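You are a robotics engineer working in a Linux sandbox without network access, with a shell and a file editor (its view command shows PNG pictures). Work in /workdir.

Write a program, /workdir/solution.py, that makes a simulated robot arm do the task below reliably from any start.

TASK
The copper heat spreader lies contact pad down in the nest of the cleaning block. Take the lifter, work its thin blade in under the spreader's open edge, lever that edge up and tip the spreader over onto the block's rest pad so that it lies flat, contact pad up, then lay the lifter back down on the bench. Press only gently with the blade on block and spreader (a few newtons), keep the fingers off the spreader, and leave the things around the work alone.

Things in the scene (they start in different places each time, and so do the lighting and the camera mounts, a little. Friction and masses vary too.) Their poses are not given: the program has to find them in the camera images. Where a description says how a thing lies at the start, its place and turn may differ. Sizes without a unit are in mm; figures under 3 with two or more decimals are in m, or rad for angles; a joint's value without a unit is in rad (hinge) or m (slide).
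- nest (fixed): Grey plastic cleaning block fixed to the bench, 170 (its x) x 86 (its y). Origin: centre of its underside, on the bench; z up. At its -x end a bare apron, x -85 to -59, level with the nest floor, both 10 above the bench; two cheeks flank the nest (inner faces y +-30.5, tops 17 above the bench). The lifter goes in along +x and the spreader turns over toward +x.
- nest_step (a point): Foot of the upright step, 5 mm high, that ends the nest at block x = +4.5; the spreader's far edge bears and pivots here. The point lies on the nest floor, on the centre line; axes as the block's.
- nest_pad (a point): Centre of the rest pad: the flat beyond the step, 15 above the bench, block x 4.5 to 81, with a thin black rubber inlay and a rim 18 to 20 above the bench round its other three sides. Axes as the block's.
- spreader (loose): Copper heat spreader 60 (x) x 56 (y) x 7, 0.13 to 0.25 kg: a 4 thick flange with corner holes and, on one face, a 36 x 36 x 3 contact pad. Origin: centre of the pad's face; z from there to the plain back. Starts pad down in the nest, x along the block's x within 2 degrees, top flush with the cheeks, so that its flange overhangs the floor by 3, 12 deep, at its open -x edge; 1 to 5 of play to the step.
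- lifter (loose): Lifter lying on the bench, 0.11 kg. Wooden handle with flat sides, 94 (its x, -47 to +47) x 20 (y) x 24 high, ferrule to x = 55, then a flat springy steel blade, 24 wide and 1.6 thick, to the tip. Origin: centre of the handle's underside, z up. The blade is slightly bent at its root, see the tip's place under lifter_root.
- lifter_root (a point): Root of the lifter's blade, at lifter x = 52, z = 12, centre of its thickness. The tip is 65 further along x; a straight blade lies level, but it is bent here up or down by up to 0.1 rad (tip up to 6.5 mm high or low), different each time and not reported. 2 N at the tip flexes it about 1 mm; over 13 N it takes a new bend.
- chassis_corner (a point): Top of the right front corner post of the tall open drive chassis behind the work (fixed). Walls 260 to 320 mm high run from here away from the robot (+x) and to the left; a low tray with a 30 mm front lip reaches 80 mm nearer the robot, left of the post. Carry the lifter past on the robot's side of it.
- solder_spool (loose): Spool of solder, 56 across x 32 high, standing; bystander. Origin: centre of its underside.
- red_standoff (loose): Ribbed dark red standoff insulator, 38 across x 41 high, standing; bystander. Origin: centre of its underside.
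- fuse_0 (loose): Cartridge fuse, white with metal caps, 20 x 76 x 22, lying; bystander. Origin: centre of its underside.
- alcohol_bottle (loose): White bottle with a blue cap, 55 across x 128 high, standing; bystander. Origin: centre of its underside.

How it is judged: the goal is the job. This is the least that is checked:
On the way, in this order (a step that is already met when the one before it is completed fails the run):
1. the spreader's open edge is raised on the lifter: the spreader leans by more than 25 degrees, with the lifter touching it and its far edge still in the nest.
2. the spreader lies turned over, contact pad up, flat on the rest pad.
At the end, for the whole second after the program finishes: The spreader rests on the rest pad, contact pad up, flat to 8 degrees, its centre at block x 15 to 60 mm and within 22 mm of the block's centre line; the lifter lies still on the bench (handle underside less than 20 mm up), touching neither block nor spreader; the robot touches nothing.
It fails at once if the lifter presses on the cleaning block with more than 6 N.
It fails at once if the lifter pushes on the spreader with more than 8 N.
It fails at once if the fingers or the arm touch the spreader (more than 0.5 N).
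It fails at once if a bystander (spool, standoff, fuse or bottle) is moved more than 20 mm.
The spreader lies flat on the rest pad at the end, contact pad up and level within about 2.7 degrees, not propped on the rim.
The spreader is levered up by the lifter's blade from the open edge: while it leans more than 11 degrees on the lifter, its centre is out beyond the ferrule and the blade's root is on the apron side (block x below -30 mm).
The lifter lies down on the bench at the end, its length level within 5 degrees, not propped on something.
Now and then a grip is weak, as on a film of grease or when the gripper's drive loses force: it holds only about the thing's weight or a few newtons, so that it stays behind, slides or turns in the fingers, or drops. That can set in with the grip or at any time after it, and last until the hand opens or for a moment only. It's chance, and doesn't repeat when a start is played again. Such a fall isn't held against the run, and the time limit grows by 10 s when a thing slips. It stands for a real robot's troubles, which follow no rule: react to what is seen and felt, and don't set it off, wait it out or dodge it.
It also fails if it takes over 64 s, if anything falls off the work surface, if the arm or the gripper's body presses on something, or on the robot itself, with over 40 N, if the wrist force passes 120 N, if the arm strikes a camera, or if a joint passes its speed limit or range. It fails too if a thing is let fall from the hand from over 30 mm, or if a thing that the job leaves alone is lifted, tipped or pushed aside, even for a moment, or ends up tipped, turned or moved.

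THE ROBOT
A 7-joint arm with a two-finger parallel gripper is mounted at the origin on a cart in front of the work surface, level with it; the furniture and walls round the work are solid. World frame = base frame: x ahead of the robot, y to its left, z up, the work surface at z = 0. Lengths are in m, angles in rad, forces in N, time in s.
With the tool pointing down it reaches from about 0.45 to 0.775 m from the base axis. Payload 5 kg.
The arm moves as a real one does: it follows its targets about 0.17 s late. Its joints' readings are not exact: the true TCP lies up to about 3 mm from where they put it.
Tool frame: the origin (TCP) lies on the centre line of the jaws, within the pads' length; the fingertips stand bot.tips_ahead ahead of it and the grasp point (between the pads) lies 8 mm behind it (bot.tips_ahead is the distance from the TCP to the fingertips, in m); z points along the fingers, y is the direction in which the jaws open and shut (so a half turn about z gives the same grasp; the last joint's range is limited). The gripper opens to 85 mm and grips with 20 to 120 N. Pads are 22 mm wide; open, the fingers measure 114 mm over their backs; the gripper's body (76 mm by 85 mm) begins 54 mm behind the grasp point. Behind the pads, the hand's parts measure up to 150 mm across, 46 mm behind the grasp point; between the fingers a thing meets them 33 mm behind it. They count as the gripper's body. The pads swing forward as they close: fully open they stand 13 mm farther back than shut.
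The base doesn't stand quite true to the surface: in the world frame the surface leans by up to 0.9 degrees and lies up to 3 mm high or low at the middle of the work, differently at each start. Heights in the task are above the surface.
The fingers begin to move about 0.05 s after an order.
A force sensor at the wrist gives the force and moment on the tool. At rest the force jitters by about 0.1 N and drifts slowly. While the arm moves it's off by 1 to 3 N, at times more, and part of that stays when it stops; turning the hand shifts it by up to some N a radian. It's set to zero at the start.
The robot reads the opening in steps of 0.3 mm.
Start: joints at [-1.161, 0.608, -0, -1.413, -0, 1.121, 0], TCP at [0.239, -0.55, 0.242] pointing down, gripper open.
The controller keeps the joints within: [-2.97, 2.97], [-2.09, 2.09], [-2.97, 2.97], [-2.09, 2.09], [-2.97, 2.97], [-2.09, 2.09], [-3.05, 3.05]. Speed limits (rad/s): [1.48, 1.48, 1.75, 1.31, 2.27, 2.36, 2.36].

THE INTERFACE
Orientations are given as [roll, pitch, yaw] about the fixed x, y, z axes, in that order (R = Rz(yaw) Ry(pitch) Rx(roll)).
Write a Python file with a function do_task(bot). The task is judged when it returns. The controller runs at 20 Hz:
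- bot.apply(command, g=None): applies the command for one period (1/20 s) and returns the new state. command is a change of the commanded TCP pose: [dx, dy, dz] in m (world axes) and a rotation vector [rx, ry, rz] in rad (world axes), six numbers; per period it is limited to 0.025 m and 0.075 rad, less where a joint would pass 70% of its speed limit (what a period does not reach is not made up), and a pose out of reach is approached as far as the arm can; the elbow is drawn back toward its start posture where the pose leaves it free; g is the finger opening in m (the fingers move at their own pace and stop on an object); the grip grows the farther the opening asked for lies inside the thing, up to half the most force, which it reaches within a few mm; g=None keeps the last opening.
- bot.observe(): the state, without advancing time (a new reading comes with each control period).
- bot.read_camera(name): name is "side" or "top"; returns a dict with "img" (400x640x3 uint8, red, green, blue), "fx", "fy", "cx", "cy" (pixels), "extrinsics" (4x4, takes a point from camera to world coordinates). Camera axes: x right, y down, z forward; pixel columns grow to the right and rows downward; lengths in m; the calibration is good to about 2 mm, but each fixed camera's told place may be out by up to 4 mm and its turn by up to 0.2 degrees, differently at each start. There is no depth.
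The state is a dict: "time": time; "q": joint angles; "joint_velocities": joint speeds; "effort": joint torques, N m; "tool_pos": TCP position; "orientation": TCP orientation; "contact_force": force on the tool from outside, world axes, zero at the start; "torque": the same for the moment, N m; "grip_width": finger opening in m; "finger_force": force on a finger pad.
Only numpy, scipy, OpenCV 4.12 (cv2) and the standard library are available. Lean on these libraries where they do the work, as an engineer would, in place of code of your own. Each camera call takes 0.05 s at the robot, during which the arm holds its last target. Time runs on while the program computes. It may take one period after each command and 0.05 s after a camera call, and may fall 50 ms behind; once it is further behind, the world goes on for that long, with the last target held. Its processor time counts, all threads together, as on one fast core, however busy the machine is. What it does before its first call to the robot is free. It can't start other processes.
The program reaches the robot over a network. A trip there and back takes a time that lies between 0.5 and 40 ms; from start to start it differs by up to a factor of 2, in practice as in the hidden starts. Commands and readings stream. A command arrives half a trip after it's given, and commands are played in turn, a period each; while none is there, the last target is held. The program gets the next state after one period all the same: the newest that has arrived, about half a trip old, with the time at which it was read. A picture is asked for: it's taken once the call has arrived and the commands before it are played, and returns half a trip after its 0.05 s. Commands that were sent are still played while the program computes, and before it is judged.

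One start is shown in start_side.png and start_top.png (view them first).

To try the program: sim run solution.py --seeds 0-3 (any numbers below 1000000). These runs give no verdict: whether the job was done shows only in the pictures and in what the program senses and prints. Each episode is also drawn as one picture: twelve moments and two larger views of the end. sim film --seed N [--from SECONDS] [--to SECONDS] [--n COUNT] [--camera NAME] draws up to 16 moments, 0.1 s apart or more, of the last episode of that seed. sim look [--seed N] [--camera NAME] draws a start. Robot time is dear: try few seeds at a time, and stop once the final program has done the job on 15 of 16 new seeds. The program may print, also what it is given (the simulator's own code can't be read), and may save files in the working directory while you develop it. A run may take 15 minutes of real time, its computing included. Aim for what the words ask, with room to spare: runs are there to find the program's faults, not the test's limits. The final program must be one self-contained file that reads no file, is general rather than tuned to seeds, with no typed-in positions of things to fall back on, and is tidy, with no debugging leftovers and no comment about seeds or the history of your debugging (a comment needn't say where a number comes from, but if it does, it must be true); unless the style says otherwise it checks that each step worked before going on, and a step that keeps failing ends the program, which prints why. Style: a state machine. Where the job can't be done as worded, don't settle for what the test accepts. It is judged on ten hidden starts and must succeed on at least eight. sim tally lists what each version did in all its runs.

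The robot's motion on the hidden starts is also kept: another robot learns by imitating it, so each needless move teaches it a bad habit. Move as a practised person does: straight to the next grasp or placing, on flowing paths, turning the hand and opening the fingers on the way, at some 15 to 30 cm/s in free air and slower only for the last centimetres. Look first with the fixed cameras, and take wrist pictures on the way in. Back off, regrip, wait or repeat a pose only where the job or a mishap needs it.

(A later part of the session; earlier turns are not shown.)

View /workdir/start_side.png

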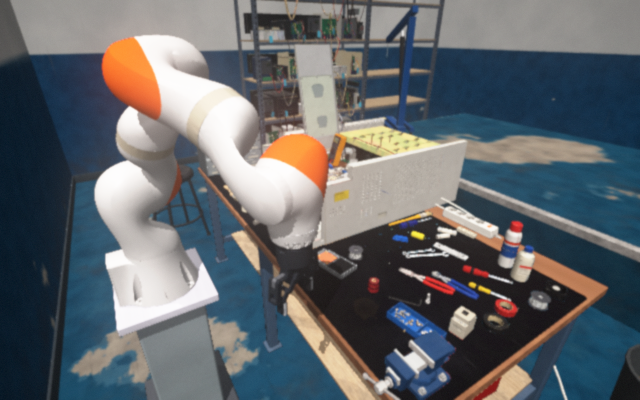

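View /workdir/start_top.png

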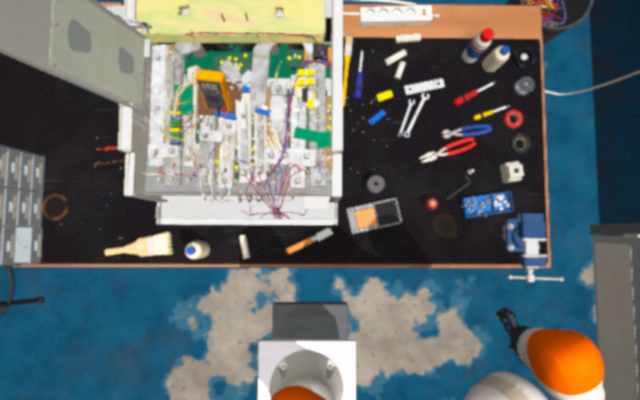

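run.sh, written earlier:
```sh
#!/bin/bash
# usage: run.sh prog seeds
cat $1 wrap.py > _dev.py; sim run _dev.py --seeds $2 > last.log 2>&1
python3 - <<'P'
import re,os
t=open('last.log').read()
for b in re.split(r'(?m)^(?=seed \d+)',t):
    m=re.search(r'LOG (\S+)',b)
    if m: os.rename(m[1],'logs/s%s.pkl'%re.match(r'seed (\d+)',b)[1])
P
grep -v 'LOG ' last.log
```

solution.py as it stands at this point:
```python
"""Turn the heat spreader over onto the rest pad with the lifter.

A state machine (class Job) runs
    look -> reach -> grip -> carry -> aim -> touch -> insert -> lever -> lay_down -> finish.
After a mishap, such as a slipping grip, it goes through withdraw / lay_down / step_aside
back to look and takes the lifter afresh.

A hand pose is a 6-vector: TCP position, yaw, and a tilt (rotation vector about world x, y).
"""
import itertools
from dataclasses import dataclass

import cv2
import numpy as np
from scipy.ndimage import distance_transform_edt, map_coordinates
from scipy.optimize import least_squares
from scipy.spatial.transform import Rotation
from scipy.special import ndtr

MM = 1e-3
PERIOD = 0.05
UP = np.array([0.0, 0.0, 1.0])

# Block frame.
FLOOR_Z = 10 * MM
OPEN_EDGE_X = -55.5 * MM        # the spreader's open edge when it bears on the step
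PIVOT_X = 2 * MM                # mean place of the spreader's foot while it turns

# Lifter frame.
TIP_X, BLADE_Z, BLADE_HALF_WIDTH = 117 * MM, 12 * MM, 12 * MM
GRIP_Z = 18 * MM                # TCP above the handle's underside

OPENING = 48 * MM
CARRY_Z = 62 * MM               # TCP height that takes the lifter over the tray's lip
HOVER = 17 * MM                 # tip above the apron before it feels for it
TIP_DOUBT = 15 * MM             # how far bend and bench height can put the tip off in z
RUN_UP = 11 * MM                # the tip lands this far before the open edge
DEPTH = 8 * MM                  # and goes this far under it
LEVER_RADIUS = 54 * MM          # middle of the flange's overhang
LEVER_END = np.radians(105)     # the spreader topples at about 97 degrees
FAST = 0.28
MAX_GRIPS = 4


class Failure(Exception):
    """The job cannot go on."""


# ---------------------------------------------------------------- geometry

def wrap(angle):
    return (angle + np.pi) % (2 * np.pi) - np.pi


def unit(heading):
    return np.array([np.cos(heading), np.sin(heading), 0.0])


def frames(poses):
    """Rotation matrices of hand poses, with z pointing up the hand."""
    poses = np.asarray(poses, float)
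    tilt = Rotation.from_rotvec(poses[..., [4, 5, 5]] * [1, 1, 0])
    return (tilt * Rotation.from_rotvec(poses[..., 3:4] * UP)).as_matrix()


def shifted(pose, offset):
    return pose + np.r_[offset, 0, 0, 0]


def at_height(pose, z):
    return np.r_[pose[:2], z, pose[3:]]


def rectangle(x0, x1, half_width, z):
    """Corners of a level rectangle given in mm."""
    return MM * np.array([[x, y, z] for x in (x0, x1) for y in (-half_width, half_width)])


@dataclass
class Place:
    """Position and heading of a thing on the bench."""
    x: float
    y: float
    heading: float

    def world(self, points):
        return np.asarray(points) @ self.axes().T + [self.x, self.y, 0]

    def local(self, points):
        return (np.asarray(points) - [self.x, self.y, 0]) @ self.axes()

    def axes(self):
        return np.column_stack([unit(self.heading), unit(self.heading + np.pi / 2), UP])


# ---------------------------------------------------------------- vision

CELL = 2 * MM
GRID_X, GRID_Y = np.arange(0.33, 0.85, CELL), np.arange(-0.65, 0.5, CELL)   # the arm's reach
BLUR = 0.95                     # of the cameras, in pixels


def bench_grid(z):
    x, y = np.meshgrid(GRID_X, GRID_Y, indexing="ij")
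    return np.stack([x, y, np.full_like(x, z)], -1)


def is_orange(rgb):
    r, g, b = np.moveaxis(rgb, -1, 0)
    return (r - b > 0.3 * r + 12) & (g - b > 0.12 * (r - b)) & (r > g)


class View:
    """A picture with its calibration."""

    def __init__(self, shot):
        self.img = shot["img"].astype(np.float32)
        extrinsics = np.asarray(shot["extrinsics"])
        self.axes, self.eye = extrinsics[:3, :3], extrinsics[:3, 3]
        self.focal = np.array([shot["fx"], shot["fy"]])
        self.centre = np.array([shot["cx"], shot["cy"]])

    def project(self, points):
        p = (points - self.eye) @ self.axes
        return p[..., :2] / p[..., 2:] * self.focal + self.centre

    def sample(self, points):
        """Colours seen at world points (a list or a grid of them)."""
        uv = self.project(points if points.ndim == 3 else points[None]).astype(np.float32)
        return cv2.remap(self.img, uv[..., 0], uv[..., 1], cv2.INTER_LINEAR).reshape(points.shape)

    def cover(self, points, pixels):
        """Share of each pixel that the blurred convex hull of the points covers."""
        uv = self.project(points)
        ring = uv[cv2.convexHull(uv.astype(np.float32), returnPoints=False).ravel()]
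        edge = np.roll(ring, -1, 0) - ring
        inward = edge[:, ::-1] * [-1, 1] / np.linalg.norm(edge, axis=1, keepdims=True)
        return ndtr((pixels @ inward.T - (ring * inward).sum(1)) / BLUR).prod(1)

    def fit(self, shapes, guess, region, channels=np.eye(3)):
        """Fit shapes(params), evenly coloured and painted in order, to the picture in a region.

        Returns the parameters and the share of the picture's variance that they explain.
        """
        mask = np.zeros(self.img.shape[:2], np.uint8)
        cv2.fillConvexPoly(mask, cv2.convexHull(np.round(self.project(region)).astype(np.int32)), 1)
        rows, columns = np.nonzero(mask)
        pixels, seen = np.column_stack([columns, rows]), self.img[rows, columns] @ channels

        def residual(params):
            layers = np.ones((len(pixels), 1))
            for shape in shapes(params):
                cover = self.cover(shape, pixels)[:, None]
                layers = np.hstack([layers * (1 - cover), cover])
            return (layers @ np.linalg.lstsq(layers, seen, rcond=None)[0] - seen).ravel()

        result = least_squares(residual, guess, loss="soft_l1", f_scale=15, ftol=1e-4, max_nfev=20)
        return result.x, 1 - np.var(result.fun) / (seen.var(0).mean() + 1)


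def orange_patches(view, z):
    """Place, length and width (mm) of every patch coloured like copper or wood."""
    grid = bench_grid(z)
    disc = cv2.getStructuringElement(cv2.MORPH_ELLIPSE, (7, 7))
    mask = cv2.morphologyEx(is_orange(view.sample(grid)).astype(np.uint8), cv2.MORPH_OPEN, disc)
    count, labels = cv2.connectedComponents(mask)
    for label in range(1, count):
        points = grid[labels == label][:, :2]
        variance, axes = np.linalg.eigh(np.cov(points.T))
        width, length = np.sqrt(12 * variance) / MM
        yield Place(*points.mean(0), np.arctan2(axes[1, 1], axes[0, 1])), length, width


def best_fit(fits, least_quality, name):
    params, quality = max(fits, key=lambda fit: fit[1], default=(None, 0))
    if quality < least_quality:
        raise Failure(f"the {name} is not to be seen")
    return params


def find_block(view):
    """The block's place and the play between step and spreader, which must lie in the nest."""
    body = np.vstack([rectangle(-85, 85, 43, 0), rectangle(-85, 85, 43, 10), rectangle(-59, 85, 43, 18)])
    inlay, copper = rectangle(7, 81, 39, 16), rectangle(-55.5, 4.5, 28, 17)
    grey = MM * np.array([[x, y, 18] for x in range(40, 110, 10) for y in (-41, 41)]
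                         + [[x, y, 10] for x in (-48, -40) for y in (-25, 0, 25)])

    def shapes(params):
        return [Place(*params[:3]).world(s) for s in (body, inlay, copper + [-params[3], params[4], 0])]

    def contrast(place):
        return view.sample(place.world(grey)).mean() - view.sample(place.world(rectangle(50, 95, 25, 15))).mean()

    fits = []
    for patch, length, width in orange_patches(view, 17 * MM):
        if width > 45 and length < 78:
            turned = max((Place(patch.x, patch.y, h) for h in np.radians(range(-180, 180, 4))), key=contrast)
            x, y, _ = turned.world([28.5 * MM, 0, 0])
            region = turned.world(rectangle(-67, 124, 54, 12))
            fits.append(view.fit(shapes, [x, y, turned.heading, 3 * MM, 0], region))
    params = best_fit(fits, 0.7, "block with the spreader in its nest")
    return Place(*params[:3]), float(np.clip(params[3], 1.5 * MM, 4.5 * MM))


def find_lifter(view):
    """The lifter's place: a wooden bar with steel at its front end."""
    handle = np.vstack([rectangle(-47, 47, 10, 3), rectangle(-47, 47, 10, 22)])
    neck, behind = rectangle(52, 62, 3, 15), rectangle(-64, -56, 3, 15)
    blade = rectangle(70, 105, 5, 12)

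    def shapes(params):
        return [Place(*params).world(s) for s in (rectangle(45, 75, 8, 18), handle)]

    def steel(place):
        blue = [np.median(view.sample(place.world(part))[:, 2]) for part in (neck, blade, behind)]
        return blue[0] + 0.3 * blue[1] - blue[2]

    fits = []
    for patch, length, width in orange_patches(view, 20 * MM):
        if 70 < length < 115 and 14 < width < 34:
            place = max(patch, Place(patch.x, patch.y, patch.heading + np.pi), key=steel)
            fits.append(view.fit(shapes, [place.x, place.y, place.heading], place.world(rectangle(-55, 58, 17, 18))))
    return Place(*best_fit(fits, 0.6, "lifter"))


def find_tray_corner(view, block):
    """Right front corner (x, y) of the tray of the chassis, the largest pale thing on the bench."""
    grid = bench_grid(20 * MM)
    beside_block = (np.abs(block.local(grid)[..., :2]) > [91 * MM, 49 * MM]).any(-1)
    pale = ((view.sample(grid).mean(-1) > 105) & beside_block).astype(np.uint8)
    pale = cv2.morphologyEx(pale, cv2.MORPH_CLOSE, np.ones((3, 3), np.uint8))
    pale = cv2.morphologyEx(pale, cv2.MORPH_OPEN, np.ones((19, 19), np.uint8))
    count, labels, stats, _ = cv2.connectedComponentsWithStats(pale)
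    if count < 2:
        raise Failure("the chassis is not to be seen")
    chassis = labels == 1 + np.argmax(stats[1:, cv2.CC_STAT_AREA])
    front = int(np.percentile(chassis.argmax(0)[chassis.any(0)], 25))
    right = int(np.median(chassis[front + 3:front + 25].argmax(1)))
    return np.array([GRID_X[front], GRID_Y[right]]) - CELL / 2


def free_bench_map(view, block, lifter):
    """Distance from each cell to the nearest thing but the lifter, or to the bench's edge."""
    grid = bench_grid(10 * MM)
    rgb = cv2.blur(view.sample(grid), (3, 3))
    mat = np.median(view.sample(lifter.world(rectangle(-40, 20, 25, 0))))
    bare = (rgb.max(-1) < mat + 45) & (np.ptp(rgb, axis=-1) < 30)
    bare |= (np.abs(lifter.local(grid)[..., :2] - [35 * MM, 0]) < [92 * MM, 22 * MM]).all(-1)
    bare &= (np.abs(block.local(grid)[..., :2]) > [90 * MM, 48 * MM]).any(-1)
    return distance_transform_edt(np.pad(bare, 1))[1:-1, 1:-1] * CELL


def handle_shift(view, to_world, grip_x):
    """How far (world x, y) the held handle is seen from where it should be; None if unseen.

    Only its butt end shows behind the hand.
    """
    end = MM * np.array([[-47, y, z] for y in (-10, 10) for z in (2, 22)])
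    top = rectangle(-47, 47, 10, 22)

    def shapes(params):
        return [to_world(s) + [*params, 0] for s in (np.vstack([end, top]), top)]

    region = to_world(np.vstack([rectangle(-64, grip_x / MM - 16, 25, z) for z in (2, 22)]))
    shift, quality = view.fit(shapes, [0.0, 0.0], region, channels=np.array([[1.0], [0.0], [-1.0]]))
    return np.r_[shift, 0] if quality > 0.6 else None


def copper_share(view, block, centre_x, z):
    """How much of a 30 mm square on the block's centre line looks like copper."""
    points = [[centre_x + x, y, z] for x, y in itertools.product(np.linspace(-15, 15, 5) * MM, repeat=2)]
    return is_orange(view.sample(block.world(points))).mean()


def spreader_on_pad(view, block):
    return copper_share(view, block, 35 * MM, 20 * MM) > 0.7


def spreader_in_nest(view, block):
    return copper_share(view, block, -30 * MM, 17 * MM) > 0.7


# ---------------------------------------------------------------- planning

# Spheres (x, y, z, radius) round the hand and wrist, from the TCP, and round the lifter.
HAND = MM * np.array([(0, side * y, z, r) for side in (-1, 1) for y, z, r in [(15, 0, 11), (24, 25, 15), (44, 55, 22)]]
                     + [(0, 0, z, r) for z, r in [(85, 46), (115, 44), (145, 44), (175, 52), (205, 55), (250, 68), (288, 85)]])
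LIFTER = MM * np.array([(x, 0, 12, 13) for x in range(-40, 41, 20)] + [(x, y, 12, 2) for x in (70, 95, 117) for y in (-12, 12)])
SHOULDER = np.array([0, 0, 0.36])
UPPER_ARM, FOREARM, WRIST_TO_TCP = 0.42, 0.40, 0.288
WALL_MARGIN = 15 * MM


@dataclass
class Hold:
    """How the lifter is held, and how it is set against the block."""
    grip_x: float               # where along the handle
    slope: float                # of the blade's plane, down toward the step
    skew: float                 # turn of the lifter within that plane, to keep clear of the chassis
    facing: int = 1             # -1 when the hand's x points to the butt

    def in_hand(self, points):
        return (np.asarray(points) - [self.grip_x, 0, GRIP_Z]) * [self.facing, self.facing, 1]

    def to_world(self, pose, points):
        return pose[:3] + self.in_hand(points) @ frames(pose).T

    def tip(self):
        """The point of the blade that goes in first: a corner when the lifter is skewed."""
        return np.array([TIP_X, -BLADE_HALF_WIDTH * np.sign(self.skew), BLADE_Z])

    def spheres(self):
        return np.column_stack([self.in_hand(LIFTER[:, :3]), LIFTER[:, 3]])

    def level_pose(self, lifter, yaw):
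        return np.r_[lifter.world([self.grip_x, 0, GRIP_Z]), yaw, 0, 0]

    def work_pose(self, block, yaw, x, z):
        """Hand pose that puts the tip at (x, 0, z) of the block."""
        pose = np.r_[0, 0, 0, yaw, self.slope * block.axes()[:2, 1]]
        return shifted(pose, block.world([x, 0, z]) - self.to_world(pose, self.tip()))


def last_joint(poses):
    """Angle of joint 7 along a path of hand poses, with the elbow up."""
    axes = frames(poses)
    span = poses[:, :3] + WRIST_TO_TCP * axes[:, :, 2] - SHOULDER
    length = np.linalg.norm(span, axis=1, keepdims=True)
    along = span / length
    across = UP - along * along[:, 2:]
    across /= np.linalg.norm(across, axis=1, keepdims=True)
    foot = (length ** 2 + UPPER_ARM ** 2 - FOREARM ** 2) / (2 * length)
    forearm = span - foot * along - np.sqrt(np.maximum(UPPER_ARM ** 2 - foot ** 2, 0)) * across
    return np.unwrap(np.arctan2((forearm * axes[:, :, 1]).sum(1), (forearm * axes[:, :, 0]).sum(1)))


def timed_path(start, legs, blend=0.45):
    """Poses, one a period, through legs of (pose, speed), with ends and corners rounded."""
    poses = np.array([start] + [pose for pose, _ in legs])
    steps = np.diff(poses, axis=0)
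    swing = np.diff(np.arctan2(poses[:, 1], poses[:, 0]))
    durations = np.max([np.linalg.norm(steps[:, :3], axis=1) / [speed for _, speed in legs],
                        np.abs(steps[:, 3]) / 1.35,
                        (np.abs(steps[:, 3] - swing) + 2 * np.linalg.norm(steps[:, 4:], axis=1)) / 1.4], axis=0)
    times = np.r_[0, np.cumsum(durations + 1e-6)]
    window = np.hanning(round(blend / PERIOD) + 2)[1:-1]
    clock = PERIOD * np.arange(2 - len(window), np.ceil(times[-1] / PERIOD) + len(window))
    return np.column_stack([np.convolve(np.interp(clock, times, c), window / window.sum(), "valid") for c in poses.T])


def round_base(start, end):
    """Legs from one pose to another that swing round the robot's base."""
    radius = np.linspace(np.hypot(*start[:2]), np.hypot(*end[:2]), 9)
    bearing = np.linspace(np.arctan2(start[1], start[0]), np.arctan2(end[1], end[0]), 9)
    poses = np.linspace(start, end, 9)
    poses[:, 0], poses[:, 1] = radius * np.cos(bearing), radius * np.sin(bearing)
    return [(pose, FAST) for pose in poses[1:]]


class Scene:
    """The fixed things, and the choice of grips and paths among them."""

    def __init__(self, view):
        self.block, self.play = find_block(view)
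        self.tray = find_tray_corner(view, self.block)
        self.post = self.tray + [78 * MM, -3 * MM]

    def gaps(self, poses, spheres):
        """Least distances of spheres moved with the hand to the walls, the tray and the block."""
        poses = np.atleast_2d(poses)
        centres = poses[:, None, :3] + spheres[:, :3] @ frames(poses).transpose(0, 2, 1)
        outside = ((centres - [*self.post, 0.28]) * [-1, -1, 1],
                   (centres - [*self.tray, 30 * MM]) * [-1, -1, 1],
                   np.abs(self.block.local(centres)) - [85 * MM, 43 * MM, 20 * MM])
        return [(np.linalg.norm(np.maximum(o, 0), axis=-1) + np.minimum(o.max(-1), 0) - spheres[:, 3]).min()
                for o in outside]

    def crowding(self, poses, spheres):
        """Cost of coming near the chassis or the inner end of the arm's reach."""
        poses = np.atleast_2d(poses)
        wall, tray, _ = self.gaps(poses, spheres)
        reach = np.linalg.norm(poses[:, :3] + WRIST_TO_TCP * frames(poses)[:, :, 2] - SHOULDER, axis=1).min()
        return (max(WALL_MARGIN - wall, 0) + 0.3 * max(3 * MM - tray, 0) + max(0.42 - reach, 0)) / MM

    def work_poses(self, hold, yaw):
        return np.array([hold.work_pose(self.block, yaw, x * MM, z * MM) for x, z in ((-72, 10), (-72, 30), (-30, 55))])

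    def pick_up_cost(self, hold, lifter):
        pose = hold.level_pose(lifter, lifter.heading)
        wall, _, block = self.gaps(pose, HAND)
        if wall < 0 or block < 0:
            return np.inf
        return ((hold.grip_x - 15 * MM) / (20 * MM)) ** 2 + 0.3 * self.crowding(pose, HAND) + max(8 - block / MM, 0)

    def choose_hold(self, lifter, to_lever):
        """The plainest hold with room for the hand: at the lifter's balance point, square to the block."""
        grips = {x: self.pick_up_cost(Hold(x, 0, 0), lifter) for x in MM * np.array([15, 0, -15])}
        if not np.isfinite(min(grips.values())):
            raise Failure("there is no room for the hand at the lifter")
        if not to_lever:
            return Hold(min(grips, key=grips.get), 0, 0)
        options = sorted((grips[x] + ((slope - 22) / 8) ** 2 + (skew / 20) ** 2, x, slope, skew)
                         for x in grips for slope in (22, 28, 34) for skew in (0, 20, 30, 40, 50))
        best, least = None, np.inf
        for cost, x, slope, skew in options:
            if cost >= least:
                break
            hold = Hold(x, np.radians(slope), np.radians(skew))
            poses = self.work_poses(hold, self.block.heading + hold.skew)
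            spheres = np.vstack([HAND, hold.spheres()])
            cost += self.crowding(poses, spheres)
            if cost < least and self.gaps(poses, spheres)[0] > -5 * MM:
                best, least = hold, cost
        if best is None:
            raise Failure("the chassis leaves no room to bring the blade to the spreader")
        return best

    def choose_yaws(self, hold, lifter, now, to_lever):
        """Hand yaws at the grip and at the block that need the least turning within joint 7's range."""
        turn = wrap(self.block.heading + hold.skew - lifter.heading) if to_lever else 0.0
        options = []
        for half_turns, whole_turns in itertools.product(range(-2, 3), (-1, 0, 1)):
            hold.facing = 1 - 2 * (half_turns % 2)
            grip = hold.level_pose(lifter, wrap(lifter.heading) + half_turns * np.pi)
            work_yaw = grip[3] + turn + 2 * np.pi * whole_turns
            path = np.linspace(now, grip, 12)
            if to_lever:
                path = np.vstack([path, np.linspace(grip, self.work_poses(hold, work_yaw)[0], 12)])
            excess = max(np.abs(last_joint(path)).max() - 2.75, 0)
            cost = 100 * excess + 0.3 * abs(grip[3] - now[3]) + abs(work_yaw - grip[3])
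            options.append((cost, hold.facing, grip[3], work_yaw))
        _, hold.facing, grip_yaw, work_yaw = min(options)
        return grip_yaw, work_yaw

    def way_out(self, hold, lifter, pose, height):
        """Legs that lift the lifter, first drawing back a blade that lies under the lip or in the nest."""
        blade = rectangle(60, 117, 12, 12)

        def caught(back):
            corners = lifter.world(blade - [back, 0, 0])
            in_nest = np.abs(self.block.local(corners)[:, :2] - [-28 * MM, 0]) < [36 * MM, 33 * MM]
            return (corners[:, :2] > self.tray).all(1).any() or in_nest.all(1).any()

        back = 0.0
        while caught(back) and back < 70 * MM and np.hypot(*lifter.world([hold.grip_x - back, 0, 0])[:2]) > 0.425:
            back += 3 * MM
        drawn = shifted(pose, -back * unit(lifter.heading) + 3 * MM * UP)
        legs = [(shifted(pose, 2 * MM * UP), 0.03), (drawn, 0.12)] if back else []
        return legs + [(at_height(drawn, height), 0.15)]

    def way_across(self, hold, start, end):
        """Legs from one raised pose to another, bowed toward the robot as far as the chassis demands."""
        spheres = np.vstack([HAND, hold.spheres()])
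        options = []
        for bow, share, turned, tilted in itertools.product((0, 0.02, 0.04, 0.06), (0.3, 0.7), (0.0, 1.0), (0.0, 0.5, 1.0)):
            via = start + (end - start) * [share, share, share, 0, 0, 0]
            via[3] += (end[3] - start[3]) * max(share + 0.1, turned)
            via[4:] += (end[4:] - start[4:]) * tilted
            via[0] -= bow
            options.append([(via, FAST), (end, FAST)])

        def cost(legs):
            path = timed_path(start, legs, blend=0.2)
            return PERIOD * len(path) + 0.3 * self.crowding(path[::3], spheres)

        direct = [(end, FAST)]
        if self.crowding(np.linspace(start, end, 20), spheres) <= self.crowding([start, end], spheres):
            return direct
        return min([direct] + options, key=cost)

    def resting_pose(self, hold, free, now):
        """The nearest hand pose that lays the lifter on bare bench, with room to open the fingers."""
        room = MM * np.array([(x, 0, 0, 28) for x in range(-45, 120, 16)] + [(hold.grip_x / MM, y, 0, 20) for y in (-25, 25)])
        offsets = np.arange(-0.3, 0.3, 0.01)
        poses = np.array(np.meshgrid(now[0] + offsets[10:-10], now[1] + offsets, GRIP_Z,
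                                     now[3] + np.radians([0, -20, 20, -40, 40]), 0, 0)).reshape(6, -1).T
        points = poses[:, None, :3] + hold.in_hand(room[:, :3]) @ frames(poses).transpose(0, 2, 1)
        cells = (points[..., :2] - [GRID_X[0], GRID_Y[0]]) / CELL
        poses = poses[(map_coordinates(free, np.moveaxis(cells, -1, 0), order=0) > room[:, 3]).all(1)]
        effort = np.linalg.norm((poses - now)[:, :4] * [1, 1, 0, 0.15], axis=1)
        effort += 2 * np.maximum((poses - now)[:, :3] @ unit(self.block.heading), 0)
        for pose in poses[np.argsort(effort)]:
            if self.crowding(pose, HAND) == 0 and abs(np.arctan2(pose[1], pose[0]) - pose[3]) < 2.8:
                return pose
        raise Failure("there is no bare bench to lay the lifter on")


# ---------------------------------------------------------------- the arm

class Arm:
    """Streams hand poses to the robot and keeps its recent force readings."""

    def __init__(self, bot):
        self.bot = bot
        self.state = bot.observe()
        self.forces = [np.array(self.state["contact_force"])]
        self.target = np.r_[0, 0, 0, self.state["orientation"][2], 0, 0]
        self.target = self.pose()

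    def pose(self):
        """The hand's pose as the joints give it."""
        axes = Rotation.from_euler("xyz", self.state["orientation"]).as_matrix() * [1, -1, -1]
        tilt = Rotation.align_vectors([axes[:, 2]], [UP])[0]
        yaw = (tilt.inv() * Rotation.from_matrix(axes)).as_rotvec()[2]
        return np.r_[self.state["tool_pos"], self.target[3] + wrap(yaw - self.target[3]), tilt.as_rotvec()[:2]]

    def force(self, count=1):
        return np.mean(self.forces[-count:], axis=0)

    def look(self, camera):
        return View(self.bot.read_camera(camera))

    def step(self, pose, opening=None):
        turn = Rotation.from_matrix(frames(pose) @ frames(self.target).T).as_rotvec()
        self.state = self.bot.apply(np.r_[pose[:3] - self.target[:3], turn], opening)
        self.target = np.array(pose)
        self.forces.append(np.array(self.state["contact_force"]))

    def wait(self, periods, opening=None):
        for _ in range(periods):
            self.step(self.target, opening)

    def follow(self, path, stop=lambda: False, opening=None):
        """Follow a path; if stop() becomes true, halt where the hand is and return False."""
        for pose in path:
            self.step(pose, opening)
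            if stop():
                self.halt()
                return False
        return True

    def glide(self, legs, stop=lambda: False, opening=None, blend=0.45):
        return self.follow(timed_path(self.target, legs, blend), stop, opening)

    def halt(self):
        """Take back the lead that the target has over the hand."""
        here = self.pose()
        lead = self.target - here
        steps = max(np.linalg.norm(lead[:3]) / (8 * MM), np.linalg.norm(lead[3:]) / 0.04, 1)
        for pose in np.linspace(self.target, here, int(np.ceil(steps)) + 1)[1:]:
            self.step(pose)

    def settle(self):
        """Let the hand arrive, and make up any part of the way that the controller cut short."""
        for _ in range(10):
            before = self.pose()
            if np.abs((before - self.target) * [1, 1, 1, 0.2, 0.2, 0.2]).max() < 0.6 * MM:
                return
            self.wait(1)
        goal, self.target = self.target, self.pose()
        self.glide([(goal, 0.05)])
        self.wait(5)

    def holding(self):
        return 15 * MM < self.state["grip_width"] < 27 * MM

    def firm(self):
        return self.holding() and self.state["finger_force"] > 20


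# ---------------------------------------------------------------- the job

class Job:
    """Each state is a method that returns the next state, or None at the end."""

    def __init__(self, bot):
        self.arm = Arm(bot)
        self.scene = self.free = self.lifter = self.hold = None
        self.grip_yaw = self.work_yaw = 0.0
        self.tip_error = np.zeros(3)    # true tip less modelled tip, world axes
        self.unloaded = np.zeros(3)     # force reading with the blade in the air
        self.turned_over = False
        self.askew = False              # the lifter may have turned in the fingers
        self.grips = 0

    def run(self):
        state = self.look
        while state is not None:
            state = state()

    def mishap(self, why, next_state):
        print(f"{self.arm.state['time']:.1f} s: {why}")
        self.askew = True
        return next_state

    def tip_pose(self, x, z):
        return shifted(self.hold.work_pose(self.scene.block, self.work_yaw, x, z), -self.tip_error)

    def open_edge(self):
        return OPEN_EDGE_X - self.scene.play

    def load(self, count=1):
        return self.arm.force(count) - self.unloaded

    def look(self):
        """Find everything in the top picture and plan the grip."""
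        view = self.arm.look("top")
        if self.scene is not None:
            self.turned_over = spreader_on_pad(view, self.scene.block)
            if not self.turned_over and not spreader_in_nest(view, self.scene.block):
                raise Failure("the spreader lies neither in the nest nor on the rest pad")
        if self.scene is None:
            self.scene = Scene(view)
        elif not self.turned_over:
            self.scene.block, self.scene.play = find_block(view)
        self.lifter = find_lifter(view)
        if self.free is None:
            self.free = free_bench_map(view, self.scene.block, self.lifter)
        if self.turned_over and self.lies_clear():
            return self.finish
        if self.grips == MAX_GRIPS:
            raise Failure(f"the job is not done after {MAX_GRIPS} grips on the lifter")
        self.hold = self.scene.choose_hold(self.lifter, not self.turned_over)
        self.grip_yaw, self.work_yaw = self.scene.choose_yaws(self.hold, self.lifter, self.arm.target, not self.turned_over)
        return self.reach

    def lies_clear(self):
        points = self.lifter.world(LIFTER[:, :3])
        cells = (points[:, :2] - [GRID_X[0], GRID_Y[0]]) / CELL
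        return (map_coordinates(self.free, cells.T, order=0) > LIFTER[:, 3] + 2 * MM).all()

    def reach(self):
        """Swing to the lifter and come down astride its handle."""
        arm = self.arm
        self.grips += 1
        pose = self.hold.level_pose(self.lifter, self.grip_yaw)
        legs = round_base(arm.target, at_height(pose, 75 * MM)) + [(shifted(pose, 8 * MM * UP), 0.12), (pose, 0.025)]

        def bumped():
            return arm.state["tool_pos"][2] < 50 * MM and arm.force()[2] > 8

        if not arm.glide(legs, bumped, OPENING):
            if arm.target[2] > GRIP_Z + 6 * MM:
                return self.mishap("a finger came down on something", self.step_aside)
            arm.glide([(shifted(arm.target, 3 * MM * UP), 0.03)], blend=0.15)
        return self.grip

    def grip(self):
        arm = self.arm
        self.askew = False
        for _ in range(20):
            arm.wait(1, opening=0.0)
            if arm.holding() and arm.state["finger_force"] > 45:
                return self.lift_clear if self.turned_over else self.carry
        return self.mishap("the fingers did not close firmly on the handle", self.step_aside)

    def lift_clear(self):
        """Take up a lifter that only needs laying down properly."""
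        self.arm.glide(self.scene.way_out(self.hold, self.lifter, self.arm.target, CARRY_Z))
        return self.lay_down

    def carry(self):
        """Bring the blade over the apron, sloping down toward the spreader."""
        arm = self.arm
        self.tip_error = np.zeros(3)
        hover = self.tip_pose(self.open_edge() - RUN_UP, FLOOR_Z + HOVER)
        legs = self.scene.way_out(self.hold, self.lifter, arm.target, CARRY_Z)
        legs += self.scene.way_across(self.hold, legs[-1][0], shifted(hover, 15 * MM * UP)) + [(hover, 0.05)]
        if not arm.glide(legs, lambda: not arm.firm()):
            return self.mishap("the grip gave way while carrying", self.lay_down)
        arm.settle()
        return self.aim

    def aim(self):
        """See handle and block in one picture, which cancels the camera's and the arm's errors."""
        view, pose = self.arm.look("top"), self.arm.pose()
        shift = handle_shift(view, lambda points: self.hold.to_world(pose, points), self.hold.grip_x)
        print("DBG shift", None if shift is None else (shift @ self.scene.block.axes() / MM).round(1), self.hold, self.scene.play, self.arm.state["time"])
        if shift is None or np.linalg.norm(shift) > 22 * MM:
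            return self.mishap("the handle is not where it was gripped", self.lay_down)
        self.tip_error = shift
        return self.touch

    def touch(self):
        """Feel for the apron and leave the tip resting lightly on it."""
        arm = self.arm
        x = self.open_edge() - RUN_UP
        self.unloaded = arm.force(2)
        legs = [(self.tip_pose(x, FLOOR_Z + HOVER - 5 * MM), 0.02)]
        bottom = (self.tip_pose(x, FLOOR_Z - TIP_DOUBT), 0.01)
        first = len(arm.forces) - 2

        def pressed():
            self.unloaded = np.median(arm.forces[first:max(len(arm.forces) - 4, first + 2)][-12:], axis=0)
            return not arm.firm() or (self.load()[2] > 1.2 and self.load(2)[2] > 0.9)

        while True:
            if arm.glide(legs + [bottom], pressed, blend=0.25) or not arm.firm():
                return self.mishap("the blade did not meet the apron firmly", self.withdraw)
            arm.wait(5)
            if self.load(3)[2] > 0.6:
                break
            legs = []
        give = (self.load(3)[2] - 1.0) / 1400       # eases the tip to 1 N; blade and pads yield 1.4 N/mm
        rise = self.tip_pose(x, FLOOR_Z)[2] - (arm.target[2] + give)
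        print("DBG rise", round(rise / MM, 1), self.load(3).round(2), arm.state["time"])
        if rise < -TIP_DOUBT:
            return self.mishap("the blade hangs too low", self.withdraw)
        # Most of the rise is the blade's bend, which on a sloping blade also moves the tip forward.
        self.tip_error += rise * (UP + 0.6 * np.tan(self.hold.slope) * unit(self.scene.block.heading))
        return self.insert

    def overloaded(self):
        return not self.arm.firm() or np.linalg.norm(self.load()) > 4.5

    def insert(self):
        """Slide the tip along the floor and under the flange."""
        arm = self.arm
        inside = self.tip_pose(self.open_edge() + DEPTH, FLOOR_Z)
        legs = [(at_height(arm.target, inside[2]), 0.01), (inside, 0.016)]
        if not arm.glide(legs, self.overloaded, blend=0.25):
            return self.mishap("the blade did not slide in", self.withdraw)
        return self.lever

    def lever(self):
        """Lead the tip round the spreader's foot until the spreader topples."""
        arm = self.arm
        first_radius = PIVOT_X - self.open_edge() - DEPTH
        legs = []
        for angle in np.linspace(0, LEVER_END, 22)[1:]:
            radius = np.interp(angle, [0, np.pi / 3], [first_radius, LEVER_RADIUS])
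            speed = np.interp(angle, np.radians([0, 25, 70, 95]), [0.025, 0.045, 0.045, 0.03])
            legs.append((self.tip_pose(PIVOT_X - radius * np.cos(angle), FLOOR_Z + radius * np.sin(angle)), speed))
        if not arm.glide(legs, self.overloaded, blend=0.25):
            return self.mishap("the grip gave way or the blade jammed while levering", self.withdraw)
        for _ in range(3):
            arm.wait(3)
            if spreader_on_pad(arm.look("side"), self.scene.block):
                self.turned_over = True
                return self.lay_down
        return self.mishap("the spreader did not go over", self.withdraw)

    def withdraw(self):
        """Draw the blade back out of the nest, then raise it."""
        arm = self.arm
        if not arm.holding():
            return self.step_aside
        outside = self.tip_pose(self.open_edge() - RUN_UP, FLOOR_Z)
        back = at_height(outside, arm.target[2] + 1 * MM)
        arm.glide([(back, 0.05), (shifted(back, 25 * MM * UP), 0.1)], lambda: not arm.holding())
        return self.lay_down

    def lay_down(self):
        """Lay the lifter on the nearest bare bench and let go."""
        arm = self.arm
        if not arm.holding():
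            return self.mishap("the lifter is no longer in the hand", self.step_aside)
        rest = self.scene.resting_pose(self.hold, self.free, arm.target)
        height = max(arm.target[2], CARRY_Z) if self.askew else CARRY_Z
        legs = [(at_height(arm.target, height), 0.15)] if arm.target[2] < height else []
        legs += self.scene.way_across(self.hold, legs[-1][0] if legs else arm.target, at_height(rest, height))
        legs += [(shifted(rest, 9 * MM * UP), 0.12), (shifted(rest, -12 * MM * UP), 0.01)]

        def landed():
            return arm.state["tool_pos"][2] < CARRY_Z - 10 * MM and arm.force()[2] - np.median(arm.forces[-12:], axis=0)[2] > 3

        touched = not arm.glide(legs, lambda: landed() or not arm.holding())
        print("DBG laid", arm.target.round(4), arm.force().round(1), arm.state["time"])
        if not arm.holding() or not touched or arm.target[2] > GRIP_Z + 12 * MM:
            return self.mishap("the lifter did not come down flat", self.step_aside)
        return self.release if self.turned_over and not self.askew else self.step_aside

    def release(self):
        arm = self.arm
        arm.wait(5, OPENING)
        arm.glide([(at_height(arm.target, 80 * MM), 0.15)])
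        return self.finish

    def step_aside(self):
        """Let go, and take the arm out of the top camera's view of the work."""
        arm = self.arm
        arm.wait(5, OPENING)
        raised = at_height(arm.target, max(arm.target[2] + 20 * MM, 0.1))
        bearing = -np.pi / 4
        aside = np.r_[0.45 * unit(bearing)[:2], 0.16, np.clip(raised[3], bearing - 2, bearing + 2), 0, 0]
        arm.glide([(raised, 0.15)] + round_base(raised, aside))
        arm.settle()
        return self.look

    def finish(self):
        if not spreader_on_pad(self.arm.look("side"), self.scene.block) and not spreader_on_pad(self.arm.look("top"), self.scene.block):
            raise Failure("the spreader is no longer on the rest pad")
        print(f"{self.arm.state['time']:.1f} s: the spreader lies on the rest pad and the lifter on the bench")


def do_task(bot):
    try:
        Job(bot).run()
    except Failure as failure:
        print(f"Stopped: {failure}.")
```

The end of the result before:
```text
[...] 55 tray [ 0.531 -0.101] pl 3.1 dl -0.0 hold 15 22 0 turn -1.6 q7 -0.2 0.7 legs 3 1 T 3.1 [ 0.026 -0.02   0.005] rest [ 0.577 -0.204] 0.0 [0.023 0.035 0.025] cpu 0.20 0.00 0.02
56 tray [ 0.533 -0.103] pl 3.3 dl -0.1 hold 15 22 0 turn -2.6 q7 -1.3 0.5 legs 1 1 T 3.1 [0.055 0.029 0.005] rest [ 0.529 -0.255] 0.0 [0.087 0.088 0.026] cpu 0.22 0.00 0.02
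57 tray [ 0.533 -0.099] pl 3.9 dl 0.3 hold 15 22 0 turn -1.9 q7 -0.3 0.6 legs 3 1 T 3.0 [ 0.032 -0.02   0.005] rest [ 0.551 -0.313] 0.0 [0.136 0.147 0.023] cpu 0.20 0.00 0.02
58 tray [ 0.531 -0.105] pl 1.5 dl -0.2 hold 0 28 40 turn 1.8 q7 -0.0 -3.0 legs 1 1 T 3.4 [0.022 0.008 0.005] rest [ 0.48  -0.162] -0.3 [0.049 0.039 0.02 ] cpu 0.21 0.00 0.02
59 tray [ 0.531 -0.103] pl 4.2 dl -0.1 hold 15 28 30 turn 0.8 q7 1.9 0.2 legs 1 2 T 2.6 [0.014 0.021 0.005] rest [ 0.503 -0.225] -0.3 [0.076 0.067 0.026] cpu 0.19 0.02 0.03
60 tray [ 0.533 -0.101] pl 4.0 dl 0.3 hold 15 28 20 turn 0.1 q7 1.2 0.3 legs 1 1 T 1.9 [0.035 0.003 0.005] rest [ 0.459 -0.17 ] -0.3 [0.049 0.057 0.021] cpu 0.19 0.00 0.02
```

```bash
cd /workdir; python3 - <<'E'
t=open('solution.py').read()
def rep(a,b):
    global t
    assert t.count(a)==1,a
    t=t.replace(a,b)
rep("""            excess = max(np.abs(last_joint(path)).max() - 2.75, 0)
            cost = 100 * excess + 0.3 * abs(grip[3] - now[3]) + abs(work_yaw - grip[3])
""","""            joint = last_joint(path)
            excess = max(np.abs(joint).max() - 2.75, 0)
            cost = 100 * excess + 0.15 * abs(grip[3] - now[3]) + max(abs(work_yaw - grip[3]), abs(joint[-1] - joint[11]))
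""")
rep("""        poses = poses[(map_coordinates(free, np.moveaxis(cells, -1, 0), order=0) > room[:, 3]).all(1)]
        effort = np.linalg.norm((poses - now)[:, :4] * [1, 1, 0, 0.15], axis=1)
""","""        spare = (map_coordinates(free, np.moveaxis(cells, -1, 0), order=0) - room[:, 3]).min(1)
        poses, spare = poses[spare > 0], spare[spare > 0]
        effort = np.linalg.norm((poses - now)[:, :4] * [1, 1, 0, 0.15], axis=1) - 3 * np.minimum(spare, 15 * MM)
""")
rep("""        rest = self.scene.resting_pose(self.hold, self.free, arm.target)
""","""        rest = shifted(self.scene.resting_pose(self.hold, self.free, arm.target), -self.tip_error * [1, 1, 0])
""")
open('solution.py','w').write(t)
E
./run.sh solution.py 3,12,1 || true
```

```text
seed 3: ran (33.95 s, 0.4 s of it while the program computed)
  peaks (forces smoothed over 0.04 s; joint_speed as a share of its limit): {'wrist_N': 39.54, 'joint_speed': 0.45}
  printed:
    DBG shift [0.3 0.2 0. ] Hold(grip_x=np.float64(0.015), slope=np.float64(0.3839724354387525), skew=np.float64(0.0), facing=1) 0.0045000000000000005 7.3167
    DBG rise 6.0 [ 0.04 -0.16  1.36] 10.025
    12.1 s: the grip gave way or the blade jammed while levering
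    DBG laid [ 4.7170e-01 -1.8760e-01  1.7600e-02 -1.3637e+00 -1.0000e-04 -0.0000e+00] [-8.9  1.9 40.7] 15.675
    DBG shift [-2.4 -0.3  0. ] Hold(grip_x=np.float64(0.015), slope=np.float64(0.3839724354387525), skew=np.float64(0.0), facing=1) 0.0015 22.125
    DBG rise 8.2 [-0.06 -0.15  1.31] 25.0833
    DBG laid [ 5.713e-01 -2.768e-01  1.930e-02 -1.366e+00  0.000e+00  1.000e-04] [-7.3  3.5 25.2] 31.4917
    32.6 s: the spreader lies on the rest pad and the lifter on the bench
seed 12: ran (18.99 s, 0.43 s of it while the program computed)
  peaks (forces smoothed over 0.04 s; joint_speed as a share of its limit): {'wrist_N': 33.53, 'joint_speed': 0.37}
  printed:
    DBG shift [-4.7 -0.3  0. ] Hold(grip_x=np.float64(0.015), slope=np.float64(0.4886921905584123), skew=np.float64(0.6981317007977318), facing=1) 0.0031351234190479097 7.5917
    DBG rise -0.7 [-0.03 -0.31  1.57] 9.7583
    DBG laid [ 4.7160e-01 -1.8840e-01  2.0000e-02 -1.2479e+00  0.0000e+00  1.0000e-04] [-7.9  4.4 32.1] 16.575
    17.6 s: the spreader lies on the rest pad and the lifter on the bench
seed 1: ran (18.79 s, 0.38 s of it while the program computed)
  peaks (forces smoothed over 0.04 s; joint_speed as a share of its limit): {'wrist_N': 31.87, 'joint_speed': 0.54}
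  printed:
    DBG shift [-1.9  0.2  0. ] Hold(grip_x=np.float64(0.015), slope=np.float64(0.3839724354387525), skew=np.float64(0.0), facing=1) 0.003717571567056029 6.9917
    DBG rise 1.3 [ 0.11 -0.25  2.07] 9.3083
    DBG laid [ 0.4689  0.018   0.0188 -1.5227  0.      0.    ] [-5.3  2.4 32.1] 16.325
    17.4 s: the spreader lies on the rest pad and the lifter on the bench
seed 1 drawn, picture: /workdir/pics/film_20_1.png
seed 3 drawn, picture: /workdir/pics/film_20_3.png
seed 12 drawn, picture: /workdir/pics/film_20_12.png
3 run
```

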